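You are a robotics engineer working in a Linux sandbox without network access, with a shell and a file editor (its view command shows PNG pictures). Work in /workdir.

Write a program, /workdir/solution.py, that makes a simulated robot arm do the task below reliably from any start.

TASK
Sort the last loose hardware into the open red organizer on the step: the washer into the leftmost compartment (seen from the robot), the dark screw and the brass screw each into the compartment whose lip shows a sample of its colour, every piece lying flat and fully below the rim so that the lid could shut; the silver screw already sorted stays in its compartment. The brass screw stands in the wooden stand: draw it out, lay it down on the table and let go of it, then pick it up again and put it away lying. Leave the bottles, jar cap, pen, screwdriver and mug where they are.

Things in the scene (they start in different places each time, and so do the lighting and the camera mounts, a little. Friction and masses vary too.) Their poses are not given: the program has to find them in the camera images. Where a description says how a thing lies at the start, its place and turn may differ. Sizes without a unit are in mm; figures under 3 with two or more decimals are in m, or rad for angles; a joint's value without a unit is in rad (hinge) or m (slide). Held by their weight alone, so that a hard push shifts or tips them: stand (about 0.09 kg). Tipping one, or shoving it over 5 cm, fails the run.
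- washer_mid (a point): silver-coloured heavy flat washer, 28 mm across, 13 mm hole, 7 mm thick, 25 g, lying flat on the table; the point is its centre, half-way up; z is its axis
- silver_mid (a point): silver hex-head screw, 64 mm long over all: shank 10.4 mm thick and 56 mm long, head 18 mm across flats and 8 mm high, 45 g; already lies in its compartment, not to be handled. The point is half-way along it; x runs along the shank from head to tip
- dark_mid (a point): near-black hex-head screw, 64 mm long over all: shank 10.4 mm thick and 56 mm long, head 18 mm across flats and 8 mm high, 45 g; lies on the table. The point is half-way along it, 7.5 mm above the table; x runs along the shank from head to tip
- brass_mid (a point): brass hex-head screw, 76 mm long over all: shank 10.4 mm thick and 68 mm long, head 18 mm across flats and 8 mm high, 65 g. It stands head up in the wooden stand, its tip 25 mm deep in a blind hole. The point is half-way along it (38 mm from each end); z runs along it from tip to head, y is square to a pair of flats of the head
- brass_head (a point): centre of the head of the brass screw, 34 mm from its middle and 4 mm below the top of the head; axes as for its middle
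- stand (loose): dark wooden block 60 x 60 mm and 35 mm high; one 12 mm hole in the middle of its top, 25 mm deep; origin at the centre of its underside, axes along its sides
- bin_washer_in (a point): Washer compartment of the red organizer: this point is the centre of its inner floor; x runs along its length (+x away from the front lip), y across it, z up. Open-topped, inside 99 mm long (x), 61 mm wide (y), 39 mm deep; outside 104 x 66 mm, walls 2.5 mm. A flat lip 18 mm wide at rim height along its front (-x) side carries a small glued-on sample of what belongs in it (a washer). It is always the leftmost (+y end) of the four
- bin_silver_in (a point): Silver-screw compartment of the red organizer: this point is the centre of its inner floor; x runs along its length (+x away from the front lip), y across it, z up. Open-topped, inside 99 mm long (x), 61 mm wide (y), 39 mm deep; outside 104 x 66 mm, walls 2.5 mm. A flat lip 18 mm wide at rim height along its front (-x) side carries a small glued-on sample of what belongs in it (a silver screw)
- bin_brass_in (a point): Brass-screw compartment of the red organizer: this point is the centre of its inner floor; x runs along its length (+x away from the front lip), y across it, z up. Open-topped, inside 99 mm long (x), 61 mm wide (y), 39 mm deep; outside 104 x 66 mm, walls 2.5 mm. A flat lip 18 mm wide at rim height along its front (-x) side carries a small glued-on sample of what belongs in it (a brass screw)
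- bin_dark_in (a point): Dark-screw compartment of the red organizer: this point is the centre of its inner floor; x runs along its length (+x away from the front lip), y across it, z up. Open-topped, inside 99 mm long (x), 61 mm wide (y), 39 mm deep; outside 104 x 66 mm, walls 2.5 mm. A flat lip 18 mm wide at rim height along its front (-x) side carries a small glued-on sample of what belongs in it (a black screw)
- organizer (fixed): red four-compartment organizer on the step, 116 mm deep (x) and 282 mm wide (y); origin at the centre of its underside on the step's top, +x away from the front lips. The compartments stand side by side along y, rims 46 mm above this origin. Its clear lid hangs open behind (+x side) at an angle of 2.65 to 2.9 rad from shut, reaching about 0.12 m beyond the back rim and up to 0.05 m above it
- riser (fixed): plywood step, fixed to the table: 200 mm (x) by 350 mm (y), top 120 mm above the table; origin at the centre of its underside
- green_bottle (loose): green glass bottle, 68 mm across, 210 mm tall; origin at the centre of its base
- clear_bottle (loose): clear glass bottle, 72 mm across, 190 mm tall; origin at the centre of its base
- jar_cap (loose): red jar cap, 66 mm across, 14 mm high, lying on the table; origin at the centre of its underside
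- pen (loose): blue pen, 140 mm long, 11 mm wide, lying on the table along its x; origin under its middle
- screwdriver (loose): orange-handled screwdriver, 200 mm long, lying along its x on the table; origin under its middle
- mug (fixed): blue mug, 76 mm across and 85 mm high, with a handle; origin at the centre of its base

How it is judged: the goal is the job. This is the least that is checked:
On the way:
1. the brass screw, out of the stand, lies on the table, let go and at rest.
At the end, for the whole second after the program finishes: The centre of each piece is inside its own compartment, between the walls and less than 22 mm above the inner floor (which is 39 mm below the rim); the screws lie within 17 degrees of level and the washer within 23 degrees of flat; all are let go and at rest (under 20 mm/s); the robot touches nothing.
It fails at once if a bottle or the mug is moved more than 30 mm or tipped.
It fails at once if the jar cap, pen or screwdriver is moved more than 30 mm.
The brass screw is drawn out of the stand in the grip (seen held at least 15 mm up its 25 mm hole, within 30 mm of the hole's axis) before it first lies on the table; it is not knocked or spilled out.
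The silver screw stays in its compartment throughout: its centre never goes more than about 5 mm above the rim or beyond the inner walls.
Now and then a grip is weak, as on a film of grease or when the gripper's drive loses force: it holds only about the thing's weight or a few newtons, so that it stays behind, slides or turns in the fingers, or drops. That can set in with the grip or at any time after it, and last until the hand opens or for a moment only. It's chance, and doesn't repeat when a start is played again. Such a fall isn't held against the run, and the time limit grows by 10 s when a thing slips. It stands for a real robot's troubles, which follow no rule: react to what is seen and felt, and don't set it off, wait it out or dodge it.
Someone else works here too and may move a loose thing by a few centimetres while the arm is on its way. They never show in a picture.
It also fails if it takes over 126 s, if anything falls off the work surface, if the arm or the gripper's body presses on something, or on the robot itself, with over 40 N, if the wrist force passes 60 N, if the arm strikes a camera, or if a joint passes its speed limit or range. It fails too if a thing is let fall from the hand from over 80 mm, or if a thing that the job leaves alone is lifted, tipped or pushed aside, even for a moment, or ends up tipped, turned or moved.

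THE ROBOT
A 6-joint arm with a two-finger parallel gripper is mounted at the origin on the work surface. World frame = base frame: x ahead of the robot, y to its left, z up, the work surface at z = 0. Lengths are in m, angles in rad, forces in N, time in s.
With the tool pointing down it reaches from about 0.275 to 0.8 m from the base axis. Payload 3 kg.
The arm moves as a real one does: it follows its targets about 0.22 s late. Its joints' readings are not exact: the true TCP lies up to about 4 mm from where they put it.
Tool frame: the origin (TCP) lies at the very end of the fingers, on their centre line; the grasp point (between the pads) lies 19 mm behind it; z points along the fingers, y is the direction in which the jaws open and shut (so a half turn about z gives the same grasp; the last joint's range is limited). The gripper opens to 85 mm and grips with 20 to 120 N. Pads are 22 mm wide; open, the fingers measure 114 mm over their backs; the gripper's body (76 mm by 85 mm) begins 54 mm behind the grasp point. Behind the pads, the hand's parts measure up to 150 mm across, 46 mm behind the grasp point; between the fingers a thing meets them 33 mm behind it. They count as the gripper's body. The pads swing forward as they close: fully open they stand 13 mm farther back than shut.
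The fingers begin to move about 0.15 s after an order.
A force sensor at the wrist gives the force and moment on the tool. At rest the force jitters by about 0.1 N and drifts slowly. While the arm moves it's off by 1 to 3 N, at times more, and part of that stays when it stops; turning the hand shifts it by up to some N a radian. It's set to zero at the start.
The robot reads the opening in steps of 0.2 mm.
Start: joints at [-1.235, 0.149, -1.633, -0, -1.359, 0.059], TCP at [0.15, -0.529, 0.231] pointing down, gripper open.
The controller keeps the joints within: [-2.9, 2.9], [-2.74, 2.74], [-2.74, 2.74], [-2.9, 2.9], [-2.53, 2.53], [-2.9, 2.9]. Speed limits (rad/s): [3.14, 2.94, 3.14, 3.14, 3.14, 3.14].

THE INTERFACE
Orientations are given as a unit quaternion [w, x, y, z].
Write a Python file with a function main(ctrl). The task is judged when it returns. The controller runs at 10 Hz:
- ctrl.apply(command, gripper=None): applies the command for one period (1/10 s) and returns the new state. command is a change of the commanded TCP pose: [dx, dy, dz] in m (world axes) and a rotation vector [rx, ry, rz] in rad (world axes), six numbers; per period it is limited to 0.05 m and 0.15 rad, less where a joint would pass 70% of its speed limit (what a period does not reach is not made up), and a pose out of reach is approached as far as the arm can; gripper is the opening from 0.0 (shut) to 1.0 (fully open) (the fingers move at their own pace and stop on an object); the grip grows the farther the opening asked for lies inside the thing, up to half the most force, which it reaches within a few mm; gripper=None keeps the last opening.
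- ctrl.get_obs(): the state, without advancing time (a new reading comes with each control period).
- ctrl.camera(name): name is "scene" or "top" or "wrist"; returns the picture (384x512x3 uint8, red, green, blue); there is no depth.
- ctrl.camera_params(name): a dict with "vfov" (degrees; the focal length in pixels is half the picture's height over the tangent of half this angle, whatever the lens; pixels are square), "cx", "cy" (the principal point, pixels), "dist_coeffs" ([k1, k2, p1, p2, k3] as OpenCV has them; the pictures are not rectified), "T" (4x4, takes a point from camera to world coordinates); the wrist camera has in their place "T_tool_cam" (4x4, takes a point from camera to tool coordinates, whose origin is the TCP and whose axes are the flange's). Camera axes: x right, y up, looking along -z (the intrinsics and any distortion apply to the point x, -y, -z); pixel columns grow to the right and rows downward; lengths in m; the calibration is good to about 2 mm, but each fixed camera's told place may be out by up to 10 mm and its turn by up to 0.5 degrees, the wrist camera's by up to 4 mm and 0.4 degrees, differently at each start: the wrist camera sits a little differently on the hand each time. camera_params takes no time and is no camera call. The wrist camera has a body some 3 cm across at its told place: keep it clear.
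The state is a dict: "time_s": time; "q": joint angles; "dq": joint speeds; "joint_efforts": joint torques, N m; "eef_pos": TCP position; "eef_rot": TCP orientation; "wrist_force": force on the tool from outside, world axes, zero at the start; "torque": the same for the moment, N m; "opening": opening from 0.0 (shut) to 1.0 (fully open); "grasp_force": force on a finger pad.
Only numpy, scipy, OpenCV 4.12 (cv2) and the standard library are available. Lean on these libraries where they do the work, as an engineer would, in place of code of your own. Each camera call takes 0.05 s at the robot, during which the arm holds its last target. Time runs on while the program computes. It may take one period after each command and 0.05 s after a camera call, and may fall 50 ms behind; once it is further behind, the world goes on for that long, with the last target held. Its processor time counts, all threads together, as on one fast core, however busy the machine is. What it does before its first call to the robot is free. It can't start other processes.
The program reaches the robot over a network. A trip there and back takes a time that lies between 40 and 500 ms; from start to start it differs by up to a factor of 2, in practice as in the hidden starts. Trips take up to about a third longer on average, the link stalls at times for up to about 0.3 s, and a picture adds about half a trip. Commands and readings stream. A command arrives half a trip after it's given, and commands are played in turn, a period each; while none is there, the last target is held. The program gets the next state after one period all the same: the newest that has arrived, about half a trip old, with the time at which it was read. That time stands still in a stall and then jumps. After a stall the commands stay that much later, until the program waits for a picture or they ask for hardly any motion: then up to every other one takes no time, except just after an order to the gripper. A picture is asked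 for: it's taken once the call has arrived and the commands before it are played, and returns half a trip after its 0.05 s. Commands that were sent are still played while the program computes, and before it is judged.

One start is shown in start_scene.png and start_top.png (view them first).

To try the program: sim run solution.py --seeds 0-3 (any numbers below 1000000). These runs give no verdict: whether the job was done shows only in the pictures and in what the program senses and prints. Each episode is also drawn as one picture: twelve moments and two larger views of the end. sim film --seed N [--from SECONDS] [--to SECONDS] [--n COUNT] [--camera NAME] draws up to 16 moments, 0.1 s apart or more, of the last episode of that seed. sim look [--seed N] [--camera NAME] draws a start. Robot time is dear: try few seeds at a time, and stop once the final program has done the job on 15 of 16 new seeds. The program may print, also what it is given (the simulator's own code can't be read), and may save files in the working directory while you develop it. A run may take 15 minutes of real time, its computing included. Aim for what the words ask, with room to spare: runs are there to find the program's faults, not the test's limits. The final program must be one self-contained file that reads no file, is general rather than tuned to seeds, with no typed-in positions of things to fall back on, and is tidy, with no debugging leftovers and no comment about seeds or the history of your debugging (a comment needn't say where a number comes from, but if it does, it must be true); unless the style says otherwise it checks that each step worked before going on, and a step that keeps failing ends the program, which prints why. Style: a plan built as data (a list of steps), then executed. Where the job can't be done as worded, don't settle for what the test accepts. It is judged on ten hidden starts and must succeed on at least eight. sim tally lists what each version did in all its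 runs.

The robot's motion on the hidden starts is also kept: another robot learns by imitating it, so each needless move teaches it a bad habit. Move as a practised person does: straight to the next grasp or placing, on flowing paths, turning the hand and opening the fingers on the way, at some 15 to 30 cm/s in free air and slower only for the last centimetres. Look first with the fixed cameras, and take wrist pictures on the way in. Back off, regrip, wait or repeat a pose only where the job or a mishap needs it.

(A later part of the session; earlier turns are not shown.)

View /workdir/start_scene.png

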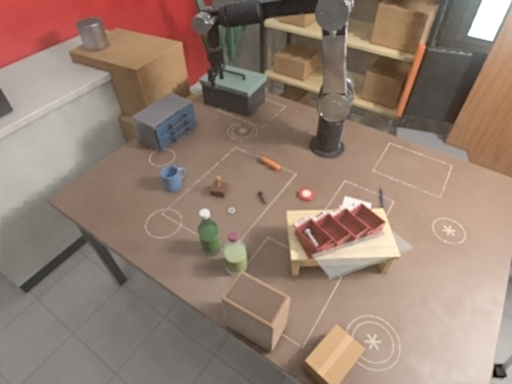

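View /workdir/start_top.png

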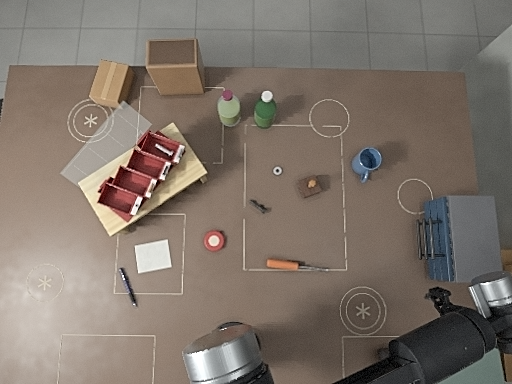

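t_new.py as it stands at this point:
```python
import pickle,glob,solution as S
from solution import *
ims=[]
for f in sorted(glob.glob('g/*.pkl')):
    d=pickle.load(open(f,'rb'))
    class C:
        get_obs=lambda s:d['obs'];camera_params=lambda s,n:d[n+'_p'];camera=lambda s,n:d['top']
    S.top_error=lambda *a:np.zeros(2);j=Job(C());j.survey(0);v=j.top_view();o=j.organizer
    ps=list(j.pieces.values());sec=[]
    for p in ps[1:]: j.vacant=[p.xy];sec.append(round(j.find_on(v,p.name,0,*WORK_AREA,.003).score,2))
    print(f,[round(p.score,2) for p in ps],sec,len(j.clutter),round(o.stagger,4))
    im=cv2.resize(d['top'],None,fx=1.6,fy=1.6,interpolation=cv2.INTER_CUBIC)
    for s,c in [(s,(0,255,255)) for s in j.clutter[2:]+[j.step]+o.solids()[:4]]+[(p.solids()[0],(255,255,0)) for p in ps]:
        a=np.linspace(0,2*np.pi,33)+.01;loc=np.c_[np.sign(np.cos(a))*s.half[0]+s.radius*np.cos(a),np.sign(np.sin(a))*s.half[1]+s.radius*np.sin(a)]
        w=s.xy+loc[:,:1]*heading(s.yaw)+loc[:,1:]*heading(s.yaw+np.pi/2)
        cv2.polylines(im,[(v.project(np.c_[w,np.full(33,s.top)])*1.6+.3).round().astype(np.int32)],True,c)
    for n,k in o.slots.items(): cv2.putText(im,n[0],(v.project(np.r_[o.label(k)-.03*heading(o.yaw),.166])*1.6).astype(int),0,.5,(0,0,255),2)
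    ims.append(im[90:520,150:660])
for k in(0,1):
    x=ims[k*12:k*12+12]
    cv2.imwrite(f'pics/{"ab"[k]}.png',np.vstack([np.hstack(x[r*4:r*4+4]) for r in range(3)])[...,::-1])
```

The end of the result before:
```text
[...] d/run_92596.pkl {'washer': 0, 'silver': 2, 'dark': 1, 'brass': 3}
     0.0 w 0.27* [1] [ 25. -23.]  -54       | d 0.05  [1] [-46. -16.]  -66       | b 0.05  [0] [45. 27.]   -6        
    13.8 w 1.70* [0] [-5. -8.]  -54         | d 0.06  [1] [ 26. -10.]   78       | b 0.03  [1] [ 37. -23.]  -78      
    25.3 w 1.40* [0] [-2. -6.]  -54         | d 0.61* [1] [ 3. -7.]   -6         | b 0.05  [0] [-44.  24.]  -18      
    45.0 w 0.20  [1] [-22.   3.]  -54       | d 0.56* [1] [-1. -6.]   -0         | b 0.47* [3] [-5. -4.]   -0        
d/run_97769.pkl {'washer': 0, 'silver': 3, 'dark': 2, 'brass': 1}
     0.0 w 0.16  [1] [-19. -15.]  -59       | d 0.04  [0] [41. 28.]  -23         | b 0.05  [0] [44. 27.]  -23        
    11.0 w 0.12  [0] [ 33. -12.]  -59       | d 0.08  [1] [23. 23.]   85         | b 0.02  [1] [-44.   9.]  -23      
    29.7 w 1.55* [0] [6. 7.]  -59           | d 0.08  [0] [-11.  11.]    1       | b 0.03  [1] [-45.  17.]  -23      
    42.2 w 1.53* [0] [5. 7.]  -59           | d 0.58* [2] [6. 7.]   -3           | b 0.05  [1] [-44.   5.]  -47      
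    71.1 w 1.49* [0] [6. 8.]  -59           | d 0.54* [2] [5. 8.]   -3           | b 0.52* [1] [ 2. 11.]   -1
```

```bash
cd /workdir && awk 'length>120' solution.py; python3 -m pyflakes solution.py; python3 t_new.py | awk '{print $2,$3,$4}' | head -4; md5sum solution.py; sim run solution.py --seeds 104-107
cat > ends.py <<'E'
import sys,glob,cv2,numpy as np
ims=[cv2.imread(sorted(glob.glob(f'pics/film_*_{s}.png'),key=lambda f:int(f.split('_')[1]))[-1])[675:] for s in sys.argv[1:]]
cv2.imwrite('pics/a.png',np.vstack(ims))
E
python3 ends.py 104 105 106 107
```

View /workdir/pics/a.png

```text
[0.18, 0.7, 0.49]
[0.18, 0.56, 0.37]
[0.17, 0.55, 0.35]
[0.19, 0.62, 0.46]
3c1f4cc888edf3517b7be711f5965091  solution.py
seed 104: ran (47.55 s, 0.84 s of it while the program computed)
  peaks (forces smoothed over 0.04 s; joint_speed as a share of its limit): {'wrist_N': 14.96, 'joint_speed': 0.42}
  printed:
    All three pieces lie in their compartments.
seed 105: ran (46.98 s, 0.59 s of it while the program computed)
  peaks (forces smoothed over 0.04 s; joint_speed as a share of its limit): {'wrist_N': 16.93, 'joint_speed': 0.47}; upsets: ['washer was moved 29 mm at 3.7 s']
  printed:
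    All three pieces lie in their compartments.
seed 106: ran (47.93 s, 0.79 s of it while the program computed)
  peaks (forces smoothed over 0.04 s; joint_speed as a share of its limit): {'wrist_N': 12.18, 'joint_speed': 0.45}
  printed:
    All three pieces lie in their compartments.
seed 107: ran (48.85 s, 0.86 s of it while the program computed)
  peaks (forces smoothed over 0.04 s; joint_speed as a share of its limit): {'wrist_N': 15.03, 'joint_speed': 0.47}
  printed:
    All three pieces lie in their compartments.
seed 104 drawn, picture: /workdir/pics/film_80_104.png
seed 105 drawn, picture: /workdir/pics/film_80_105.png
seed 106 drawn, picture: /workdir/pics/film_80_106.png
seed 107 drawn, picture: /workdir/pics/film_80_107.png
4 run
```

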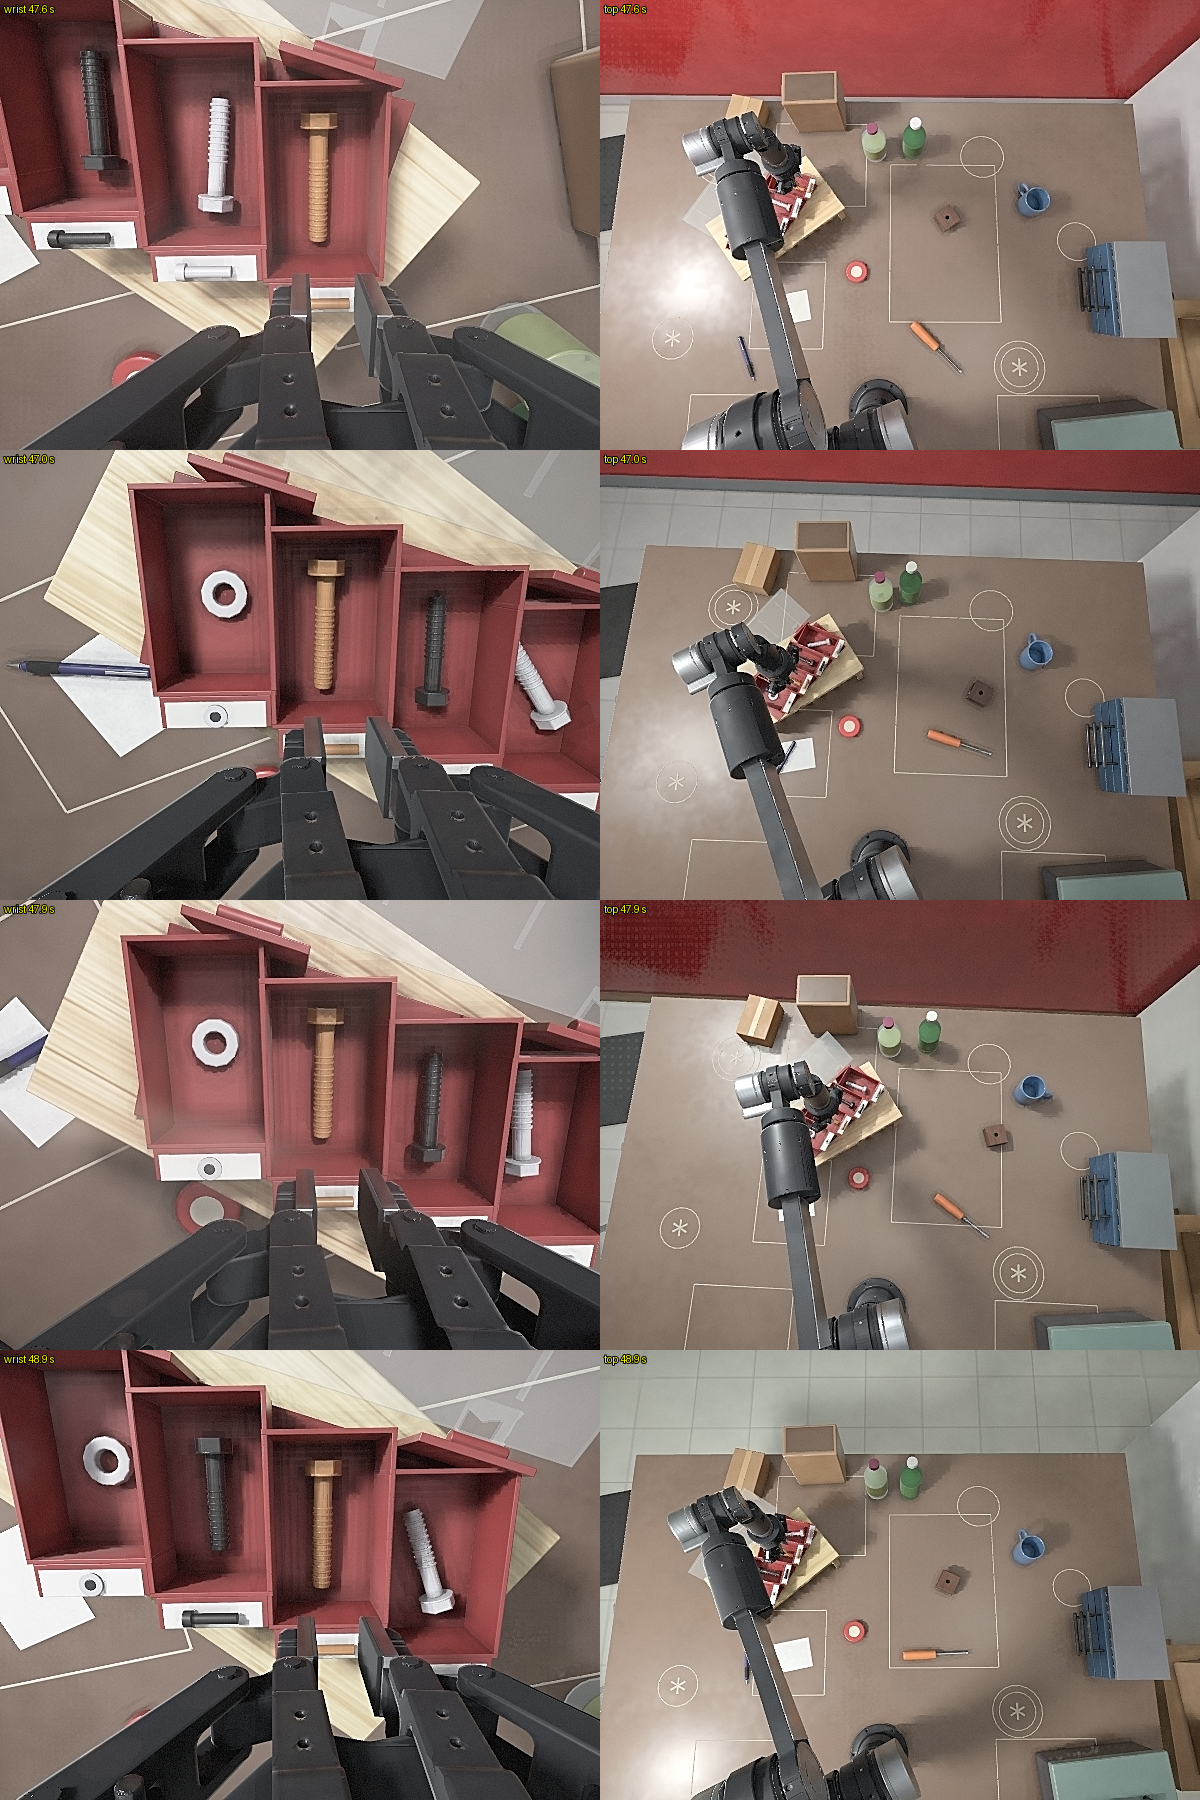

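```bash
cd /workdir && sim run solution.py --seeds 108-111; python3 ends.py 108 109 110 111; sim film --seed 104 --from 26 --to 42 --n 16 --camera wrist
```

View /workdir/pics/a.png

```text
seed 108: ran (45.66 s, 0.45 s of it while the program computed)
  peaks (forces smoothed over 0.04 s; joint_speed as a share of its limit): {'wrist_N': 13.52, 'joint_speed': 0.47}; upsets: ['washer was moved 27 mm at 3.2 s']
  printed:
    All three pieces lie in their compartments.
seed 109: ran (48.12 s, 1.48 s of it while the program computed)
  peaks (forces smoothed over 0.04 s; joint_speed as a share of its limit): {'wrist_N': 15.82, 'joint_speed': 0.44}
  printed:
    29.3 s, take standing brass: the screw is not standing where it was
    33.5 s, take standing brass: the screw is not standing where it was
    37.9 s, take standing brass: the screw is not standing where it was
    42.3 s, take standing brass: the screw is not standing where it was
    46.7 s, take standing brass: the screw is not standing where it was
    Stopping: 'take standing brass' cannot be done, because the screw is not standing where it was.
seed 110: stopped at 34.76 s: the arm or the gripper's body pressed on something with over 40 N (arm wrist1 on bin_silver_c5) (34.76 s, 0.36 s of it while the program computed)
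  peaks (forces smoothed over 0.04 s; joint_speed as a share of its limit): {'wrist_N': 13.43, 'joint_speed': 0.46}
seed 111: ran (49.47 s, 0.52 s of it while the program computed)
  peaks (forces smoothed over 0.04 s; joint_speed as a share of its limit): {'wrist_N': 14.71, 'joint_speed': 0.45}
  printed:
    18.9 s, put away dark: the piece slipped out of the fingers
    All three pieces lie in their compartments.
seed 108 drawn, picture: /workdir/pics/film_84_108.png
seed 109 drawn, picture: /workdir/pics/film_84_109.png
seed 110 drawn, picture: /workdir/pics/film_84_110.png
seed 111 drawn, picture: /workdir/pics/film_84_111.png
4 run
picture: /workdir/pics/part_4_104.png
```

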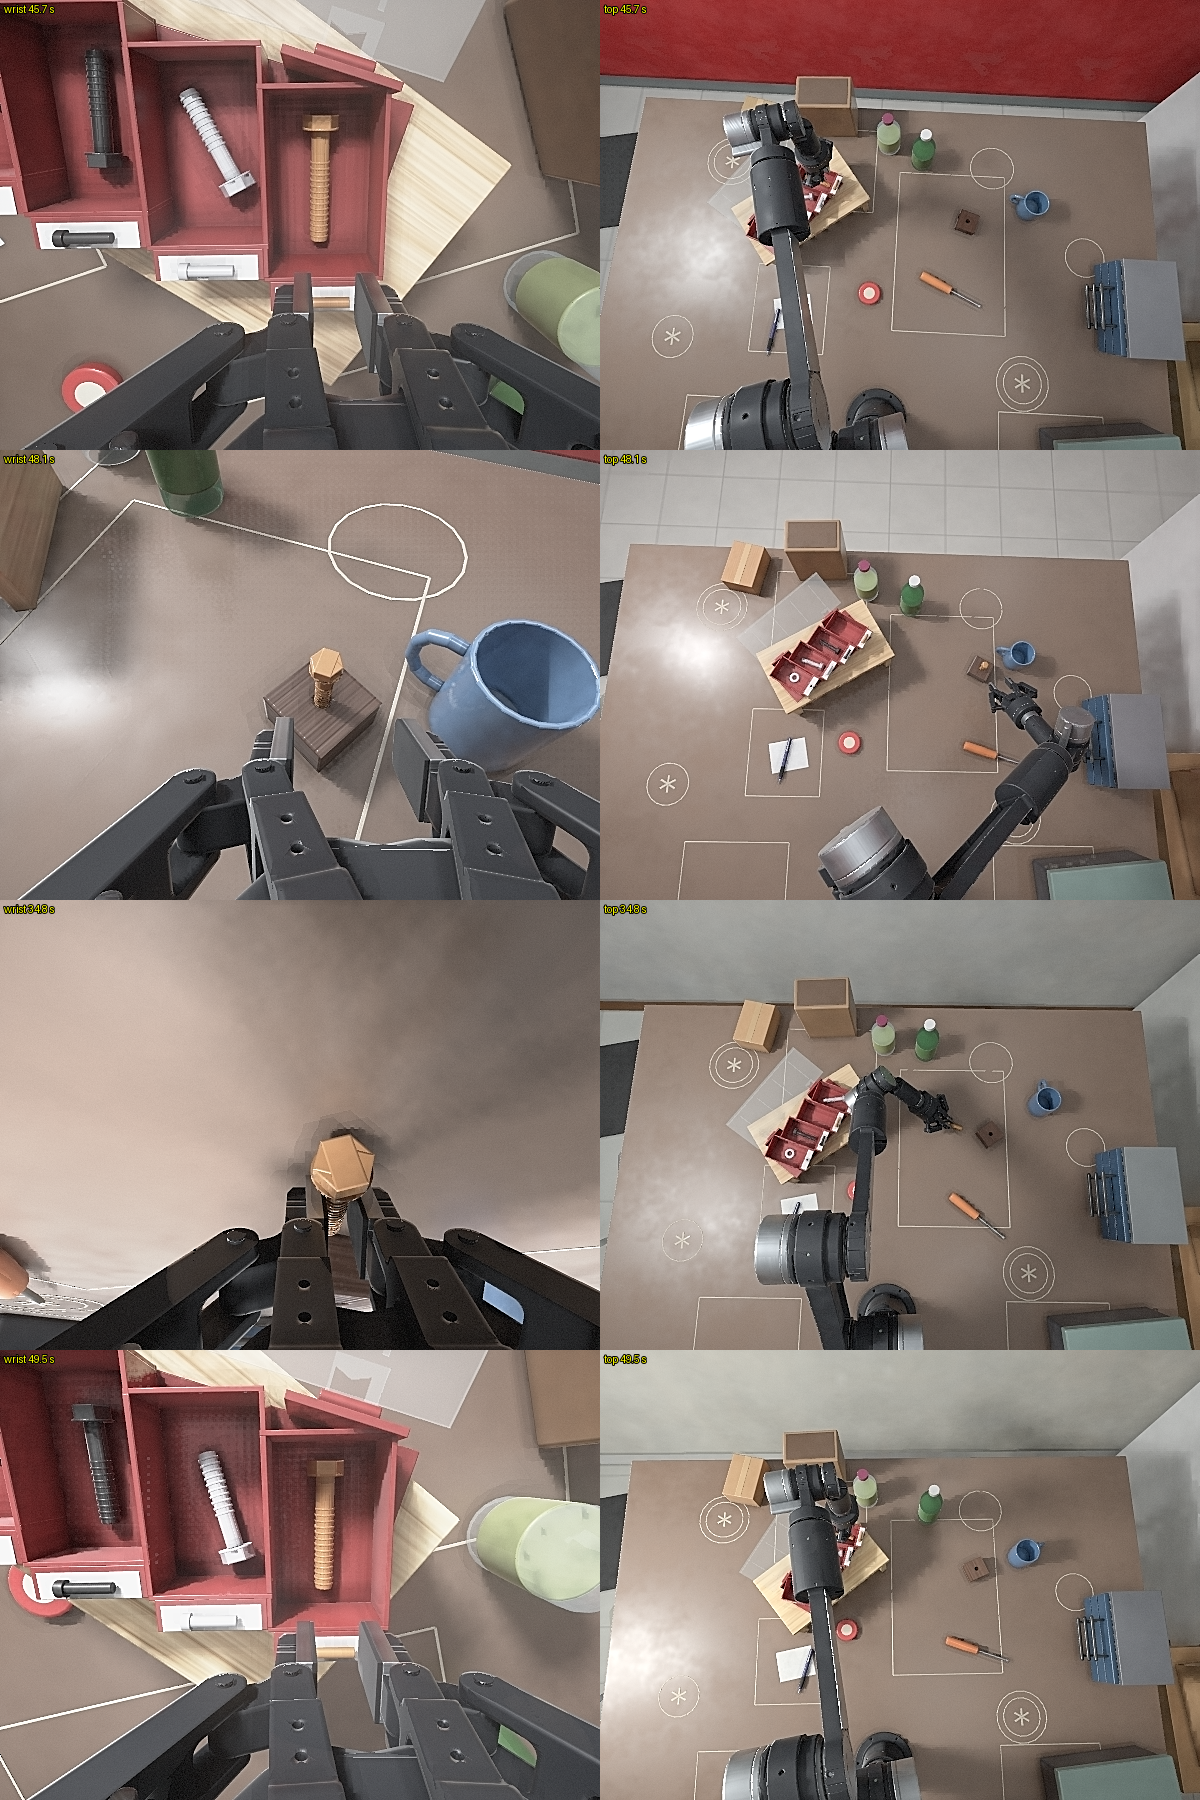

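```bash
cd /workdir && sim film --seed 110 --from 31.5 --to 34.8 --n 4 --camera top; sim film --seed 110 --from 31.5 --to 34.8 --n 4 --camera scene;  sim film --seed 109 --from 29.0 --to 29.3 --n 1 --camera wrist; cat t_plan.py; ls *.py; cat grab.py
```

View /workdir/pics/part_4_104.png

```text
picture: /workdir/pics/part_5_110.png
picture: /workdir/pics/part_6_110.png
picture: /workdir/pics/part_7_109.png
# offline: plans with perfect wrist perception
import pickle,time,sys,glob
import solution as S
from solution import *
np.set_printoptions(precision=3,suppress=True,linewidth=200)
class C:
    def __init__(s,d): s.d=d;s.o=dict(d['obs']);s.n=0
    def get_obs(s): return s.o
    def camera_params(s,n): return s.d[n+'_p']
    def camera(s,n): return s.d['top']
    def apply(s,c,g=None):
        s.n+=1;s.o=dict(s.o);s.o['time_s']=s.n/10
        assert np.linalg.norm(c[:3])<.05 and np.linalg.norm(c[3:])<.15,c
        if g is not None: s.o['opening']=max(g,WIDTH[s.name]/STROKE);s.o['grasp_force']=60*(g==0)
        return s.o
S.top_error=lambda *a:np.zeros(2)
r0=S.refine_organizer;f0=S.find_standing;route0=S.route
for f in sys.argv[1:]:
    c=C(pickle.load(open(f,'rb')));S.refine_organizer=r0;S.find_standing=f0
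    j=Job(c);j.arm.look=lambda n=2:j.arm.hold(n+5);t=time.process_time();j.survey(0);print(f,'survey %.2f'%(time.process_time()-t),[round(p.score,2) for p in j.pieces.values()])
    S.centre_on_walls=lambda v,o,k:o;j.is_home=lambda p:True;j.read_labels=lambda *a:0;Grip.sits_well=lambda *a:True
    j.find_on=lambda v,n,*a:replace(j.pieces[n],score=1);S.find_standing=lambda *a:replace(j.pieces['brass'],score=1);j.in_stand=lambda *a:True
    rooms=[]
    def rt(start,first,last,sp,so):
        legs=route0(start,first,last,sp,so);T=trajectory(start,legs);rooms.append((round(clearance(T,sp,so).min()*1e3),len(legs)-len(first)-len(last)));return legs
    S.route=rt
    for a,n in PLAN[1:]:
        c.name=n;t=time.process_time();rooms.clear()
        try: ACTIONS[a](j,n)
        except Failure as e: print('   FAIL',a,n,e);break
        p=j.arm.pose;j.is_home=lambda p:True;print('   %5.1f %s %s'%(c.n/10,a,n),p[:3],np.degrees(p[3:]).round(),rooms,'cpu %.2f'%(time.process_time()-t))
cam.py
dev.py
dev_tail.py
ends.py
ex1.py
ex2.py
ex2_main.py
grab.py
inj.py
inj_sets.py
inj_tail.py
k.py
lg.py
pv.py
pv2.py
solution.py
sub.py
t_b.py
t_b2.py
t_h.py
t_new.py
t_o.py
t_plan.py
t_top.py
t_w.py
v.py
v2.py
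import numpy as np, cv2, pickle, os, time
def main(ctrl):
    o=ctrl.get_obs()
    D={'obs':o}
    for c in ('top','wrist'):
        D[c+'_p']=ctrl.camera_params(c)
        if c!='wrist': D[c]=ctrl.camera(c); 
    n='%05d'%(int(D['top_p']['T'][0,3]*1e6)%100000)
    pickle.dump(D,open('g/s%s.pkl'%n,'wb'))
    print(n)
```

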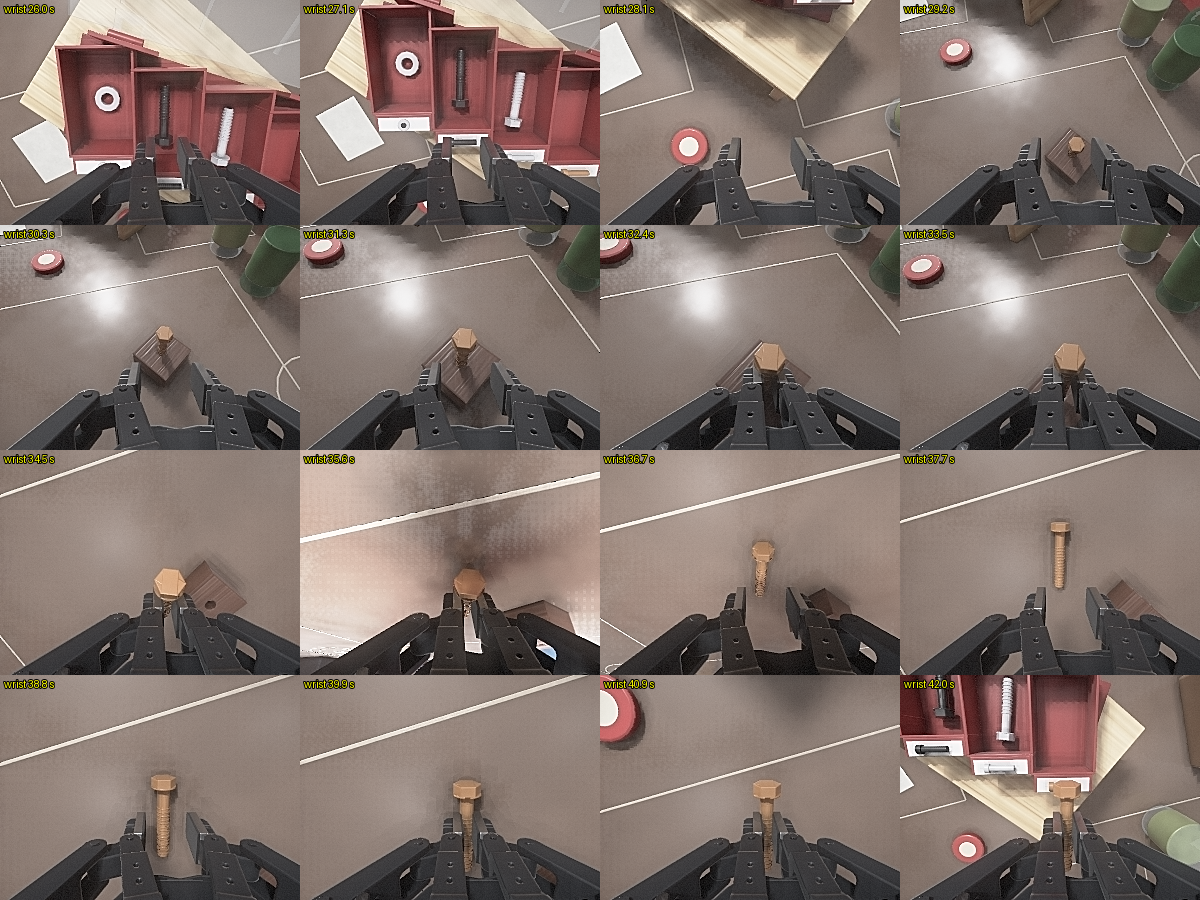

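View /workdir/pics/part_5_110.png

View /workdir/pics/part_7_109.png

```bash
cd /workdir && python3 -c "
import pickle,cv2
d=pickle.load(open('d/seed7.pkl','rb'));print(d.keys());print(d['scene_p'],d['top_p'])
print(cv2.imread('pics/part_7_109.png').shape,cv2.imread('pics/part_5_110.png').shape)"; cat k.py | head -40
```

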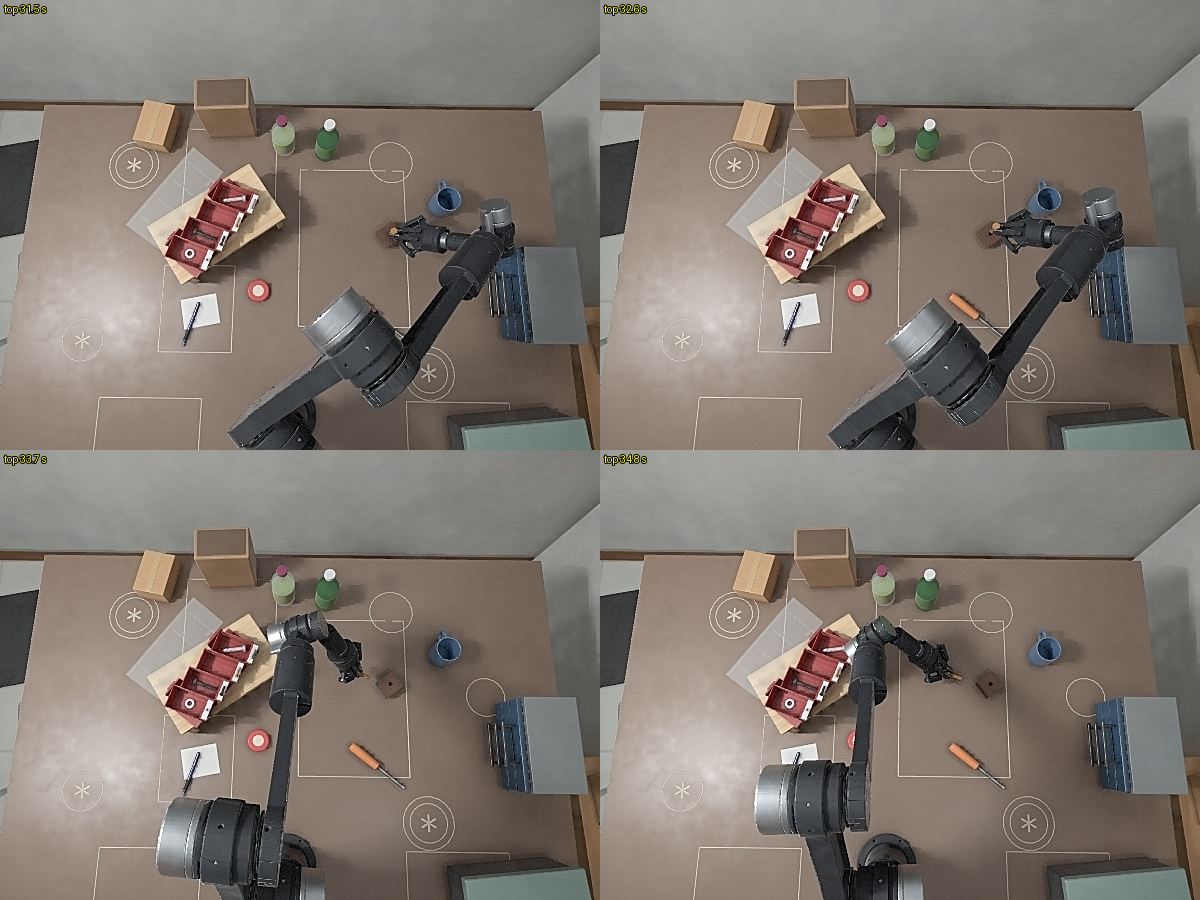

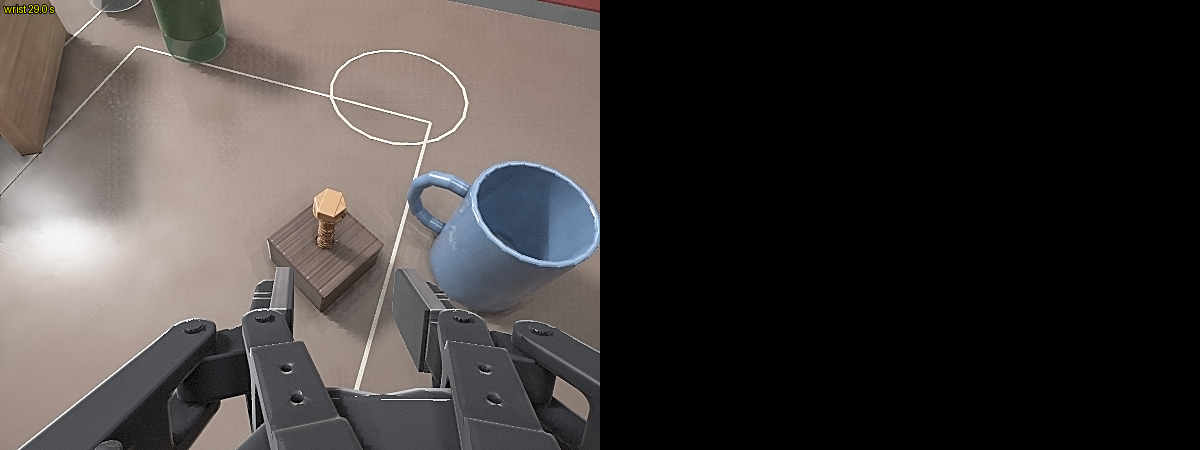

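```text
dict_keys(['obs', 'scene_p', 'scene', 'top_p', 'top', 'wrist_p'])
{'vfov': 61.235167640460354, 'cx': 257.8845110932247, 'cy': 194.89766461630379, 'dist_coeffs': array([-0.04986687,  0.        ,  0.        ,  0.        ,  0.        ]), 'T': array([[-0.54230186, -0.62925818,  0.55672509,  1.20422672],
       [ 0.84006403, -0.39491658,  0.37193186,  0.39528873],
       [-0.0141812 ,  0.66938407,  0.74278117,  0.99220062],
       [ 0.        ,  0.        ,  0.        ,  1.        ]])} {'vfov': 55.766587538637815, 'cx': 254.02976564176484, 'cy': 183.25498605236913, 'dist_coeffs': array([-0.03502243,  0.        ,  0.        ,  0.        ,  0.        ]), 'T': array([[ 0.11055771,  0.96884744, -0.22161144,  0.28152992],
       [-0.99384226,  0.10942836, -0.01740674, -0.05473415],
       [ 0.0073861 ,  0.22217126,  0.97497968,  1.22476933],
       [ 0.        ,  0.        ,  0.        ,  1.        ]])}
(450, 1200, 3) (900, 1200, 3)
from cam import *
from scipy.spatial.transform import Rotation as Ro
from scipy.optimize import least_squares
log,pics,P=pickle.load(open('d/ex1.pkl','rb'))
Q=np.array([l[3]['q'] for l in log]);X=np.array([l[3]['eef_pos'] for l in log]);R=Ro.from_quat([l[3]['eef_rot'] for l in log],scalar_first=True)
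import itertools
best=[]
for s in itertools.product([1,-1],repeat=5):
  for off in range(4):
    r=Ro.from_euler('z',Q[:,0])*Ro.from_euler('y',s[0]*Q[:,1]+s[1]*Q[:,2])*Ro.from_euler('z',s[2]*Q[:,3])*Ro.from_euler('y',s[3]*Q[:,4])*Ro.from_euler('z',s[4]*Q[:,5]+off*np.pi/2)
    best.append(((r.inv()*R).magnitude().max(),s,off))
print(sorted(best)[:3]);_,s,off=min(best)
R1=Ro.from_euler('z',Q[:,0]);R2=R1*Ro.from_euler('y',s[0]*Q[:,1]);R3=R2*Ro.from_euler('y',s[1]*Q[:,2]);R4=R3*Ro.from_euler('z',s[2]*Q[:,3]);R5=R4*Ro.from_euler('y',s[3]*Q[:,4])
cols=[(R1,2),(R1,0),(R1,1),(R2,2),(R2,0),(R3,2),(R3,0),(R4,1),(R5,2),(R5,0)]
A=np.stack([r.as_matrix()[:,:,k].ravel() for r,k in cols],1);x=np.linalg.lstsq(A,X.ravel(),rcond=None)[0];print(x.round(4),abs(A@x-X.ravel()).max())
for p in pics: print(p[0],p[4]['q'].round(2))
def Tw(o):
    T=np.eye(4);T[:3,:3]=Ro.from_quat(o['eef_rot'],scalar_first=True).as_matrix();T[:3,3]=o['eef_pos'];return T@P['wrist']['T_tool_cam']
d={p[0]:p for p in pics}
a=ortho(d['org'][2],P['wrist'],Tw(d['org'][4]),.166,.42,.72,.05,.4,.0004)
b=ortho(d['org2'][2],P['wrist'],Tw(d['org2'][4]),.166,.42,.72,.05,.4,.0004)
cv2.imwrite('pics/a.png',np.hstack([a,b])[...,::-1])
cv2.imwrite('pics/b.png',np.vstack([np.hstack([cv2.resize(d[k][2][170:340,170:426],None,fx=3.5,fy=3.5,interpolation=cv2.INTER_CUBIC) for k in r]) for r in (('still','washer'),('shut','stand45'))])[...,::-1])
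```

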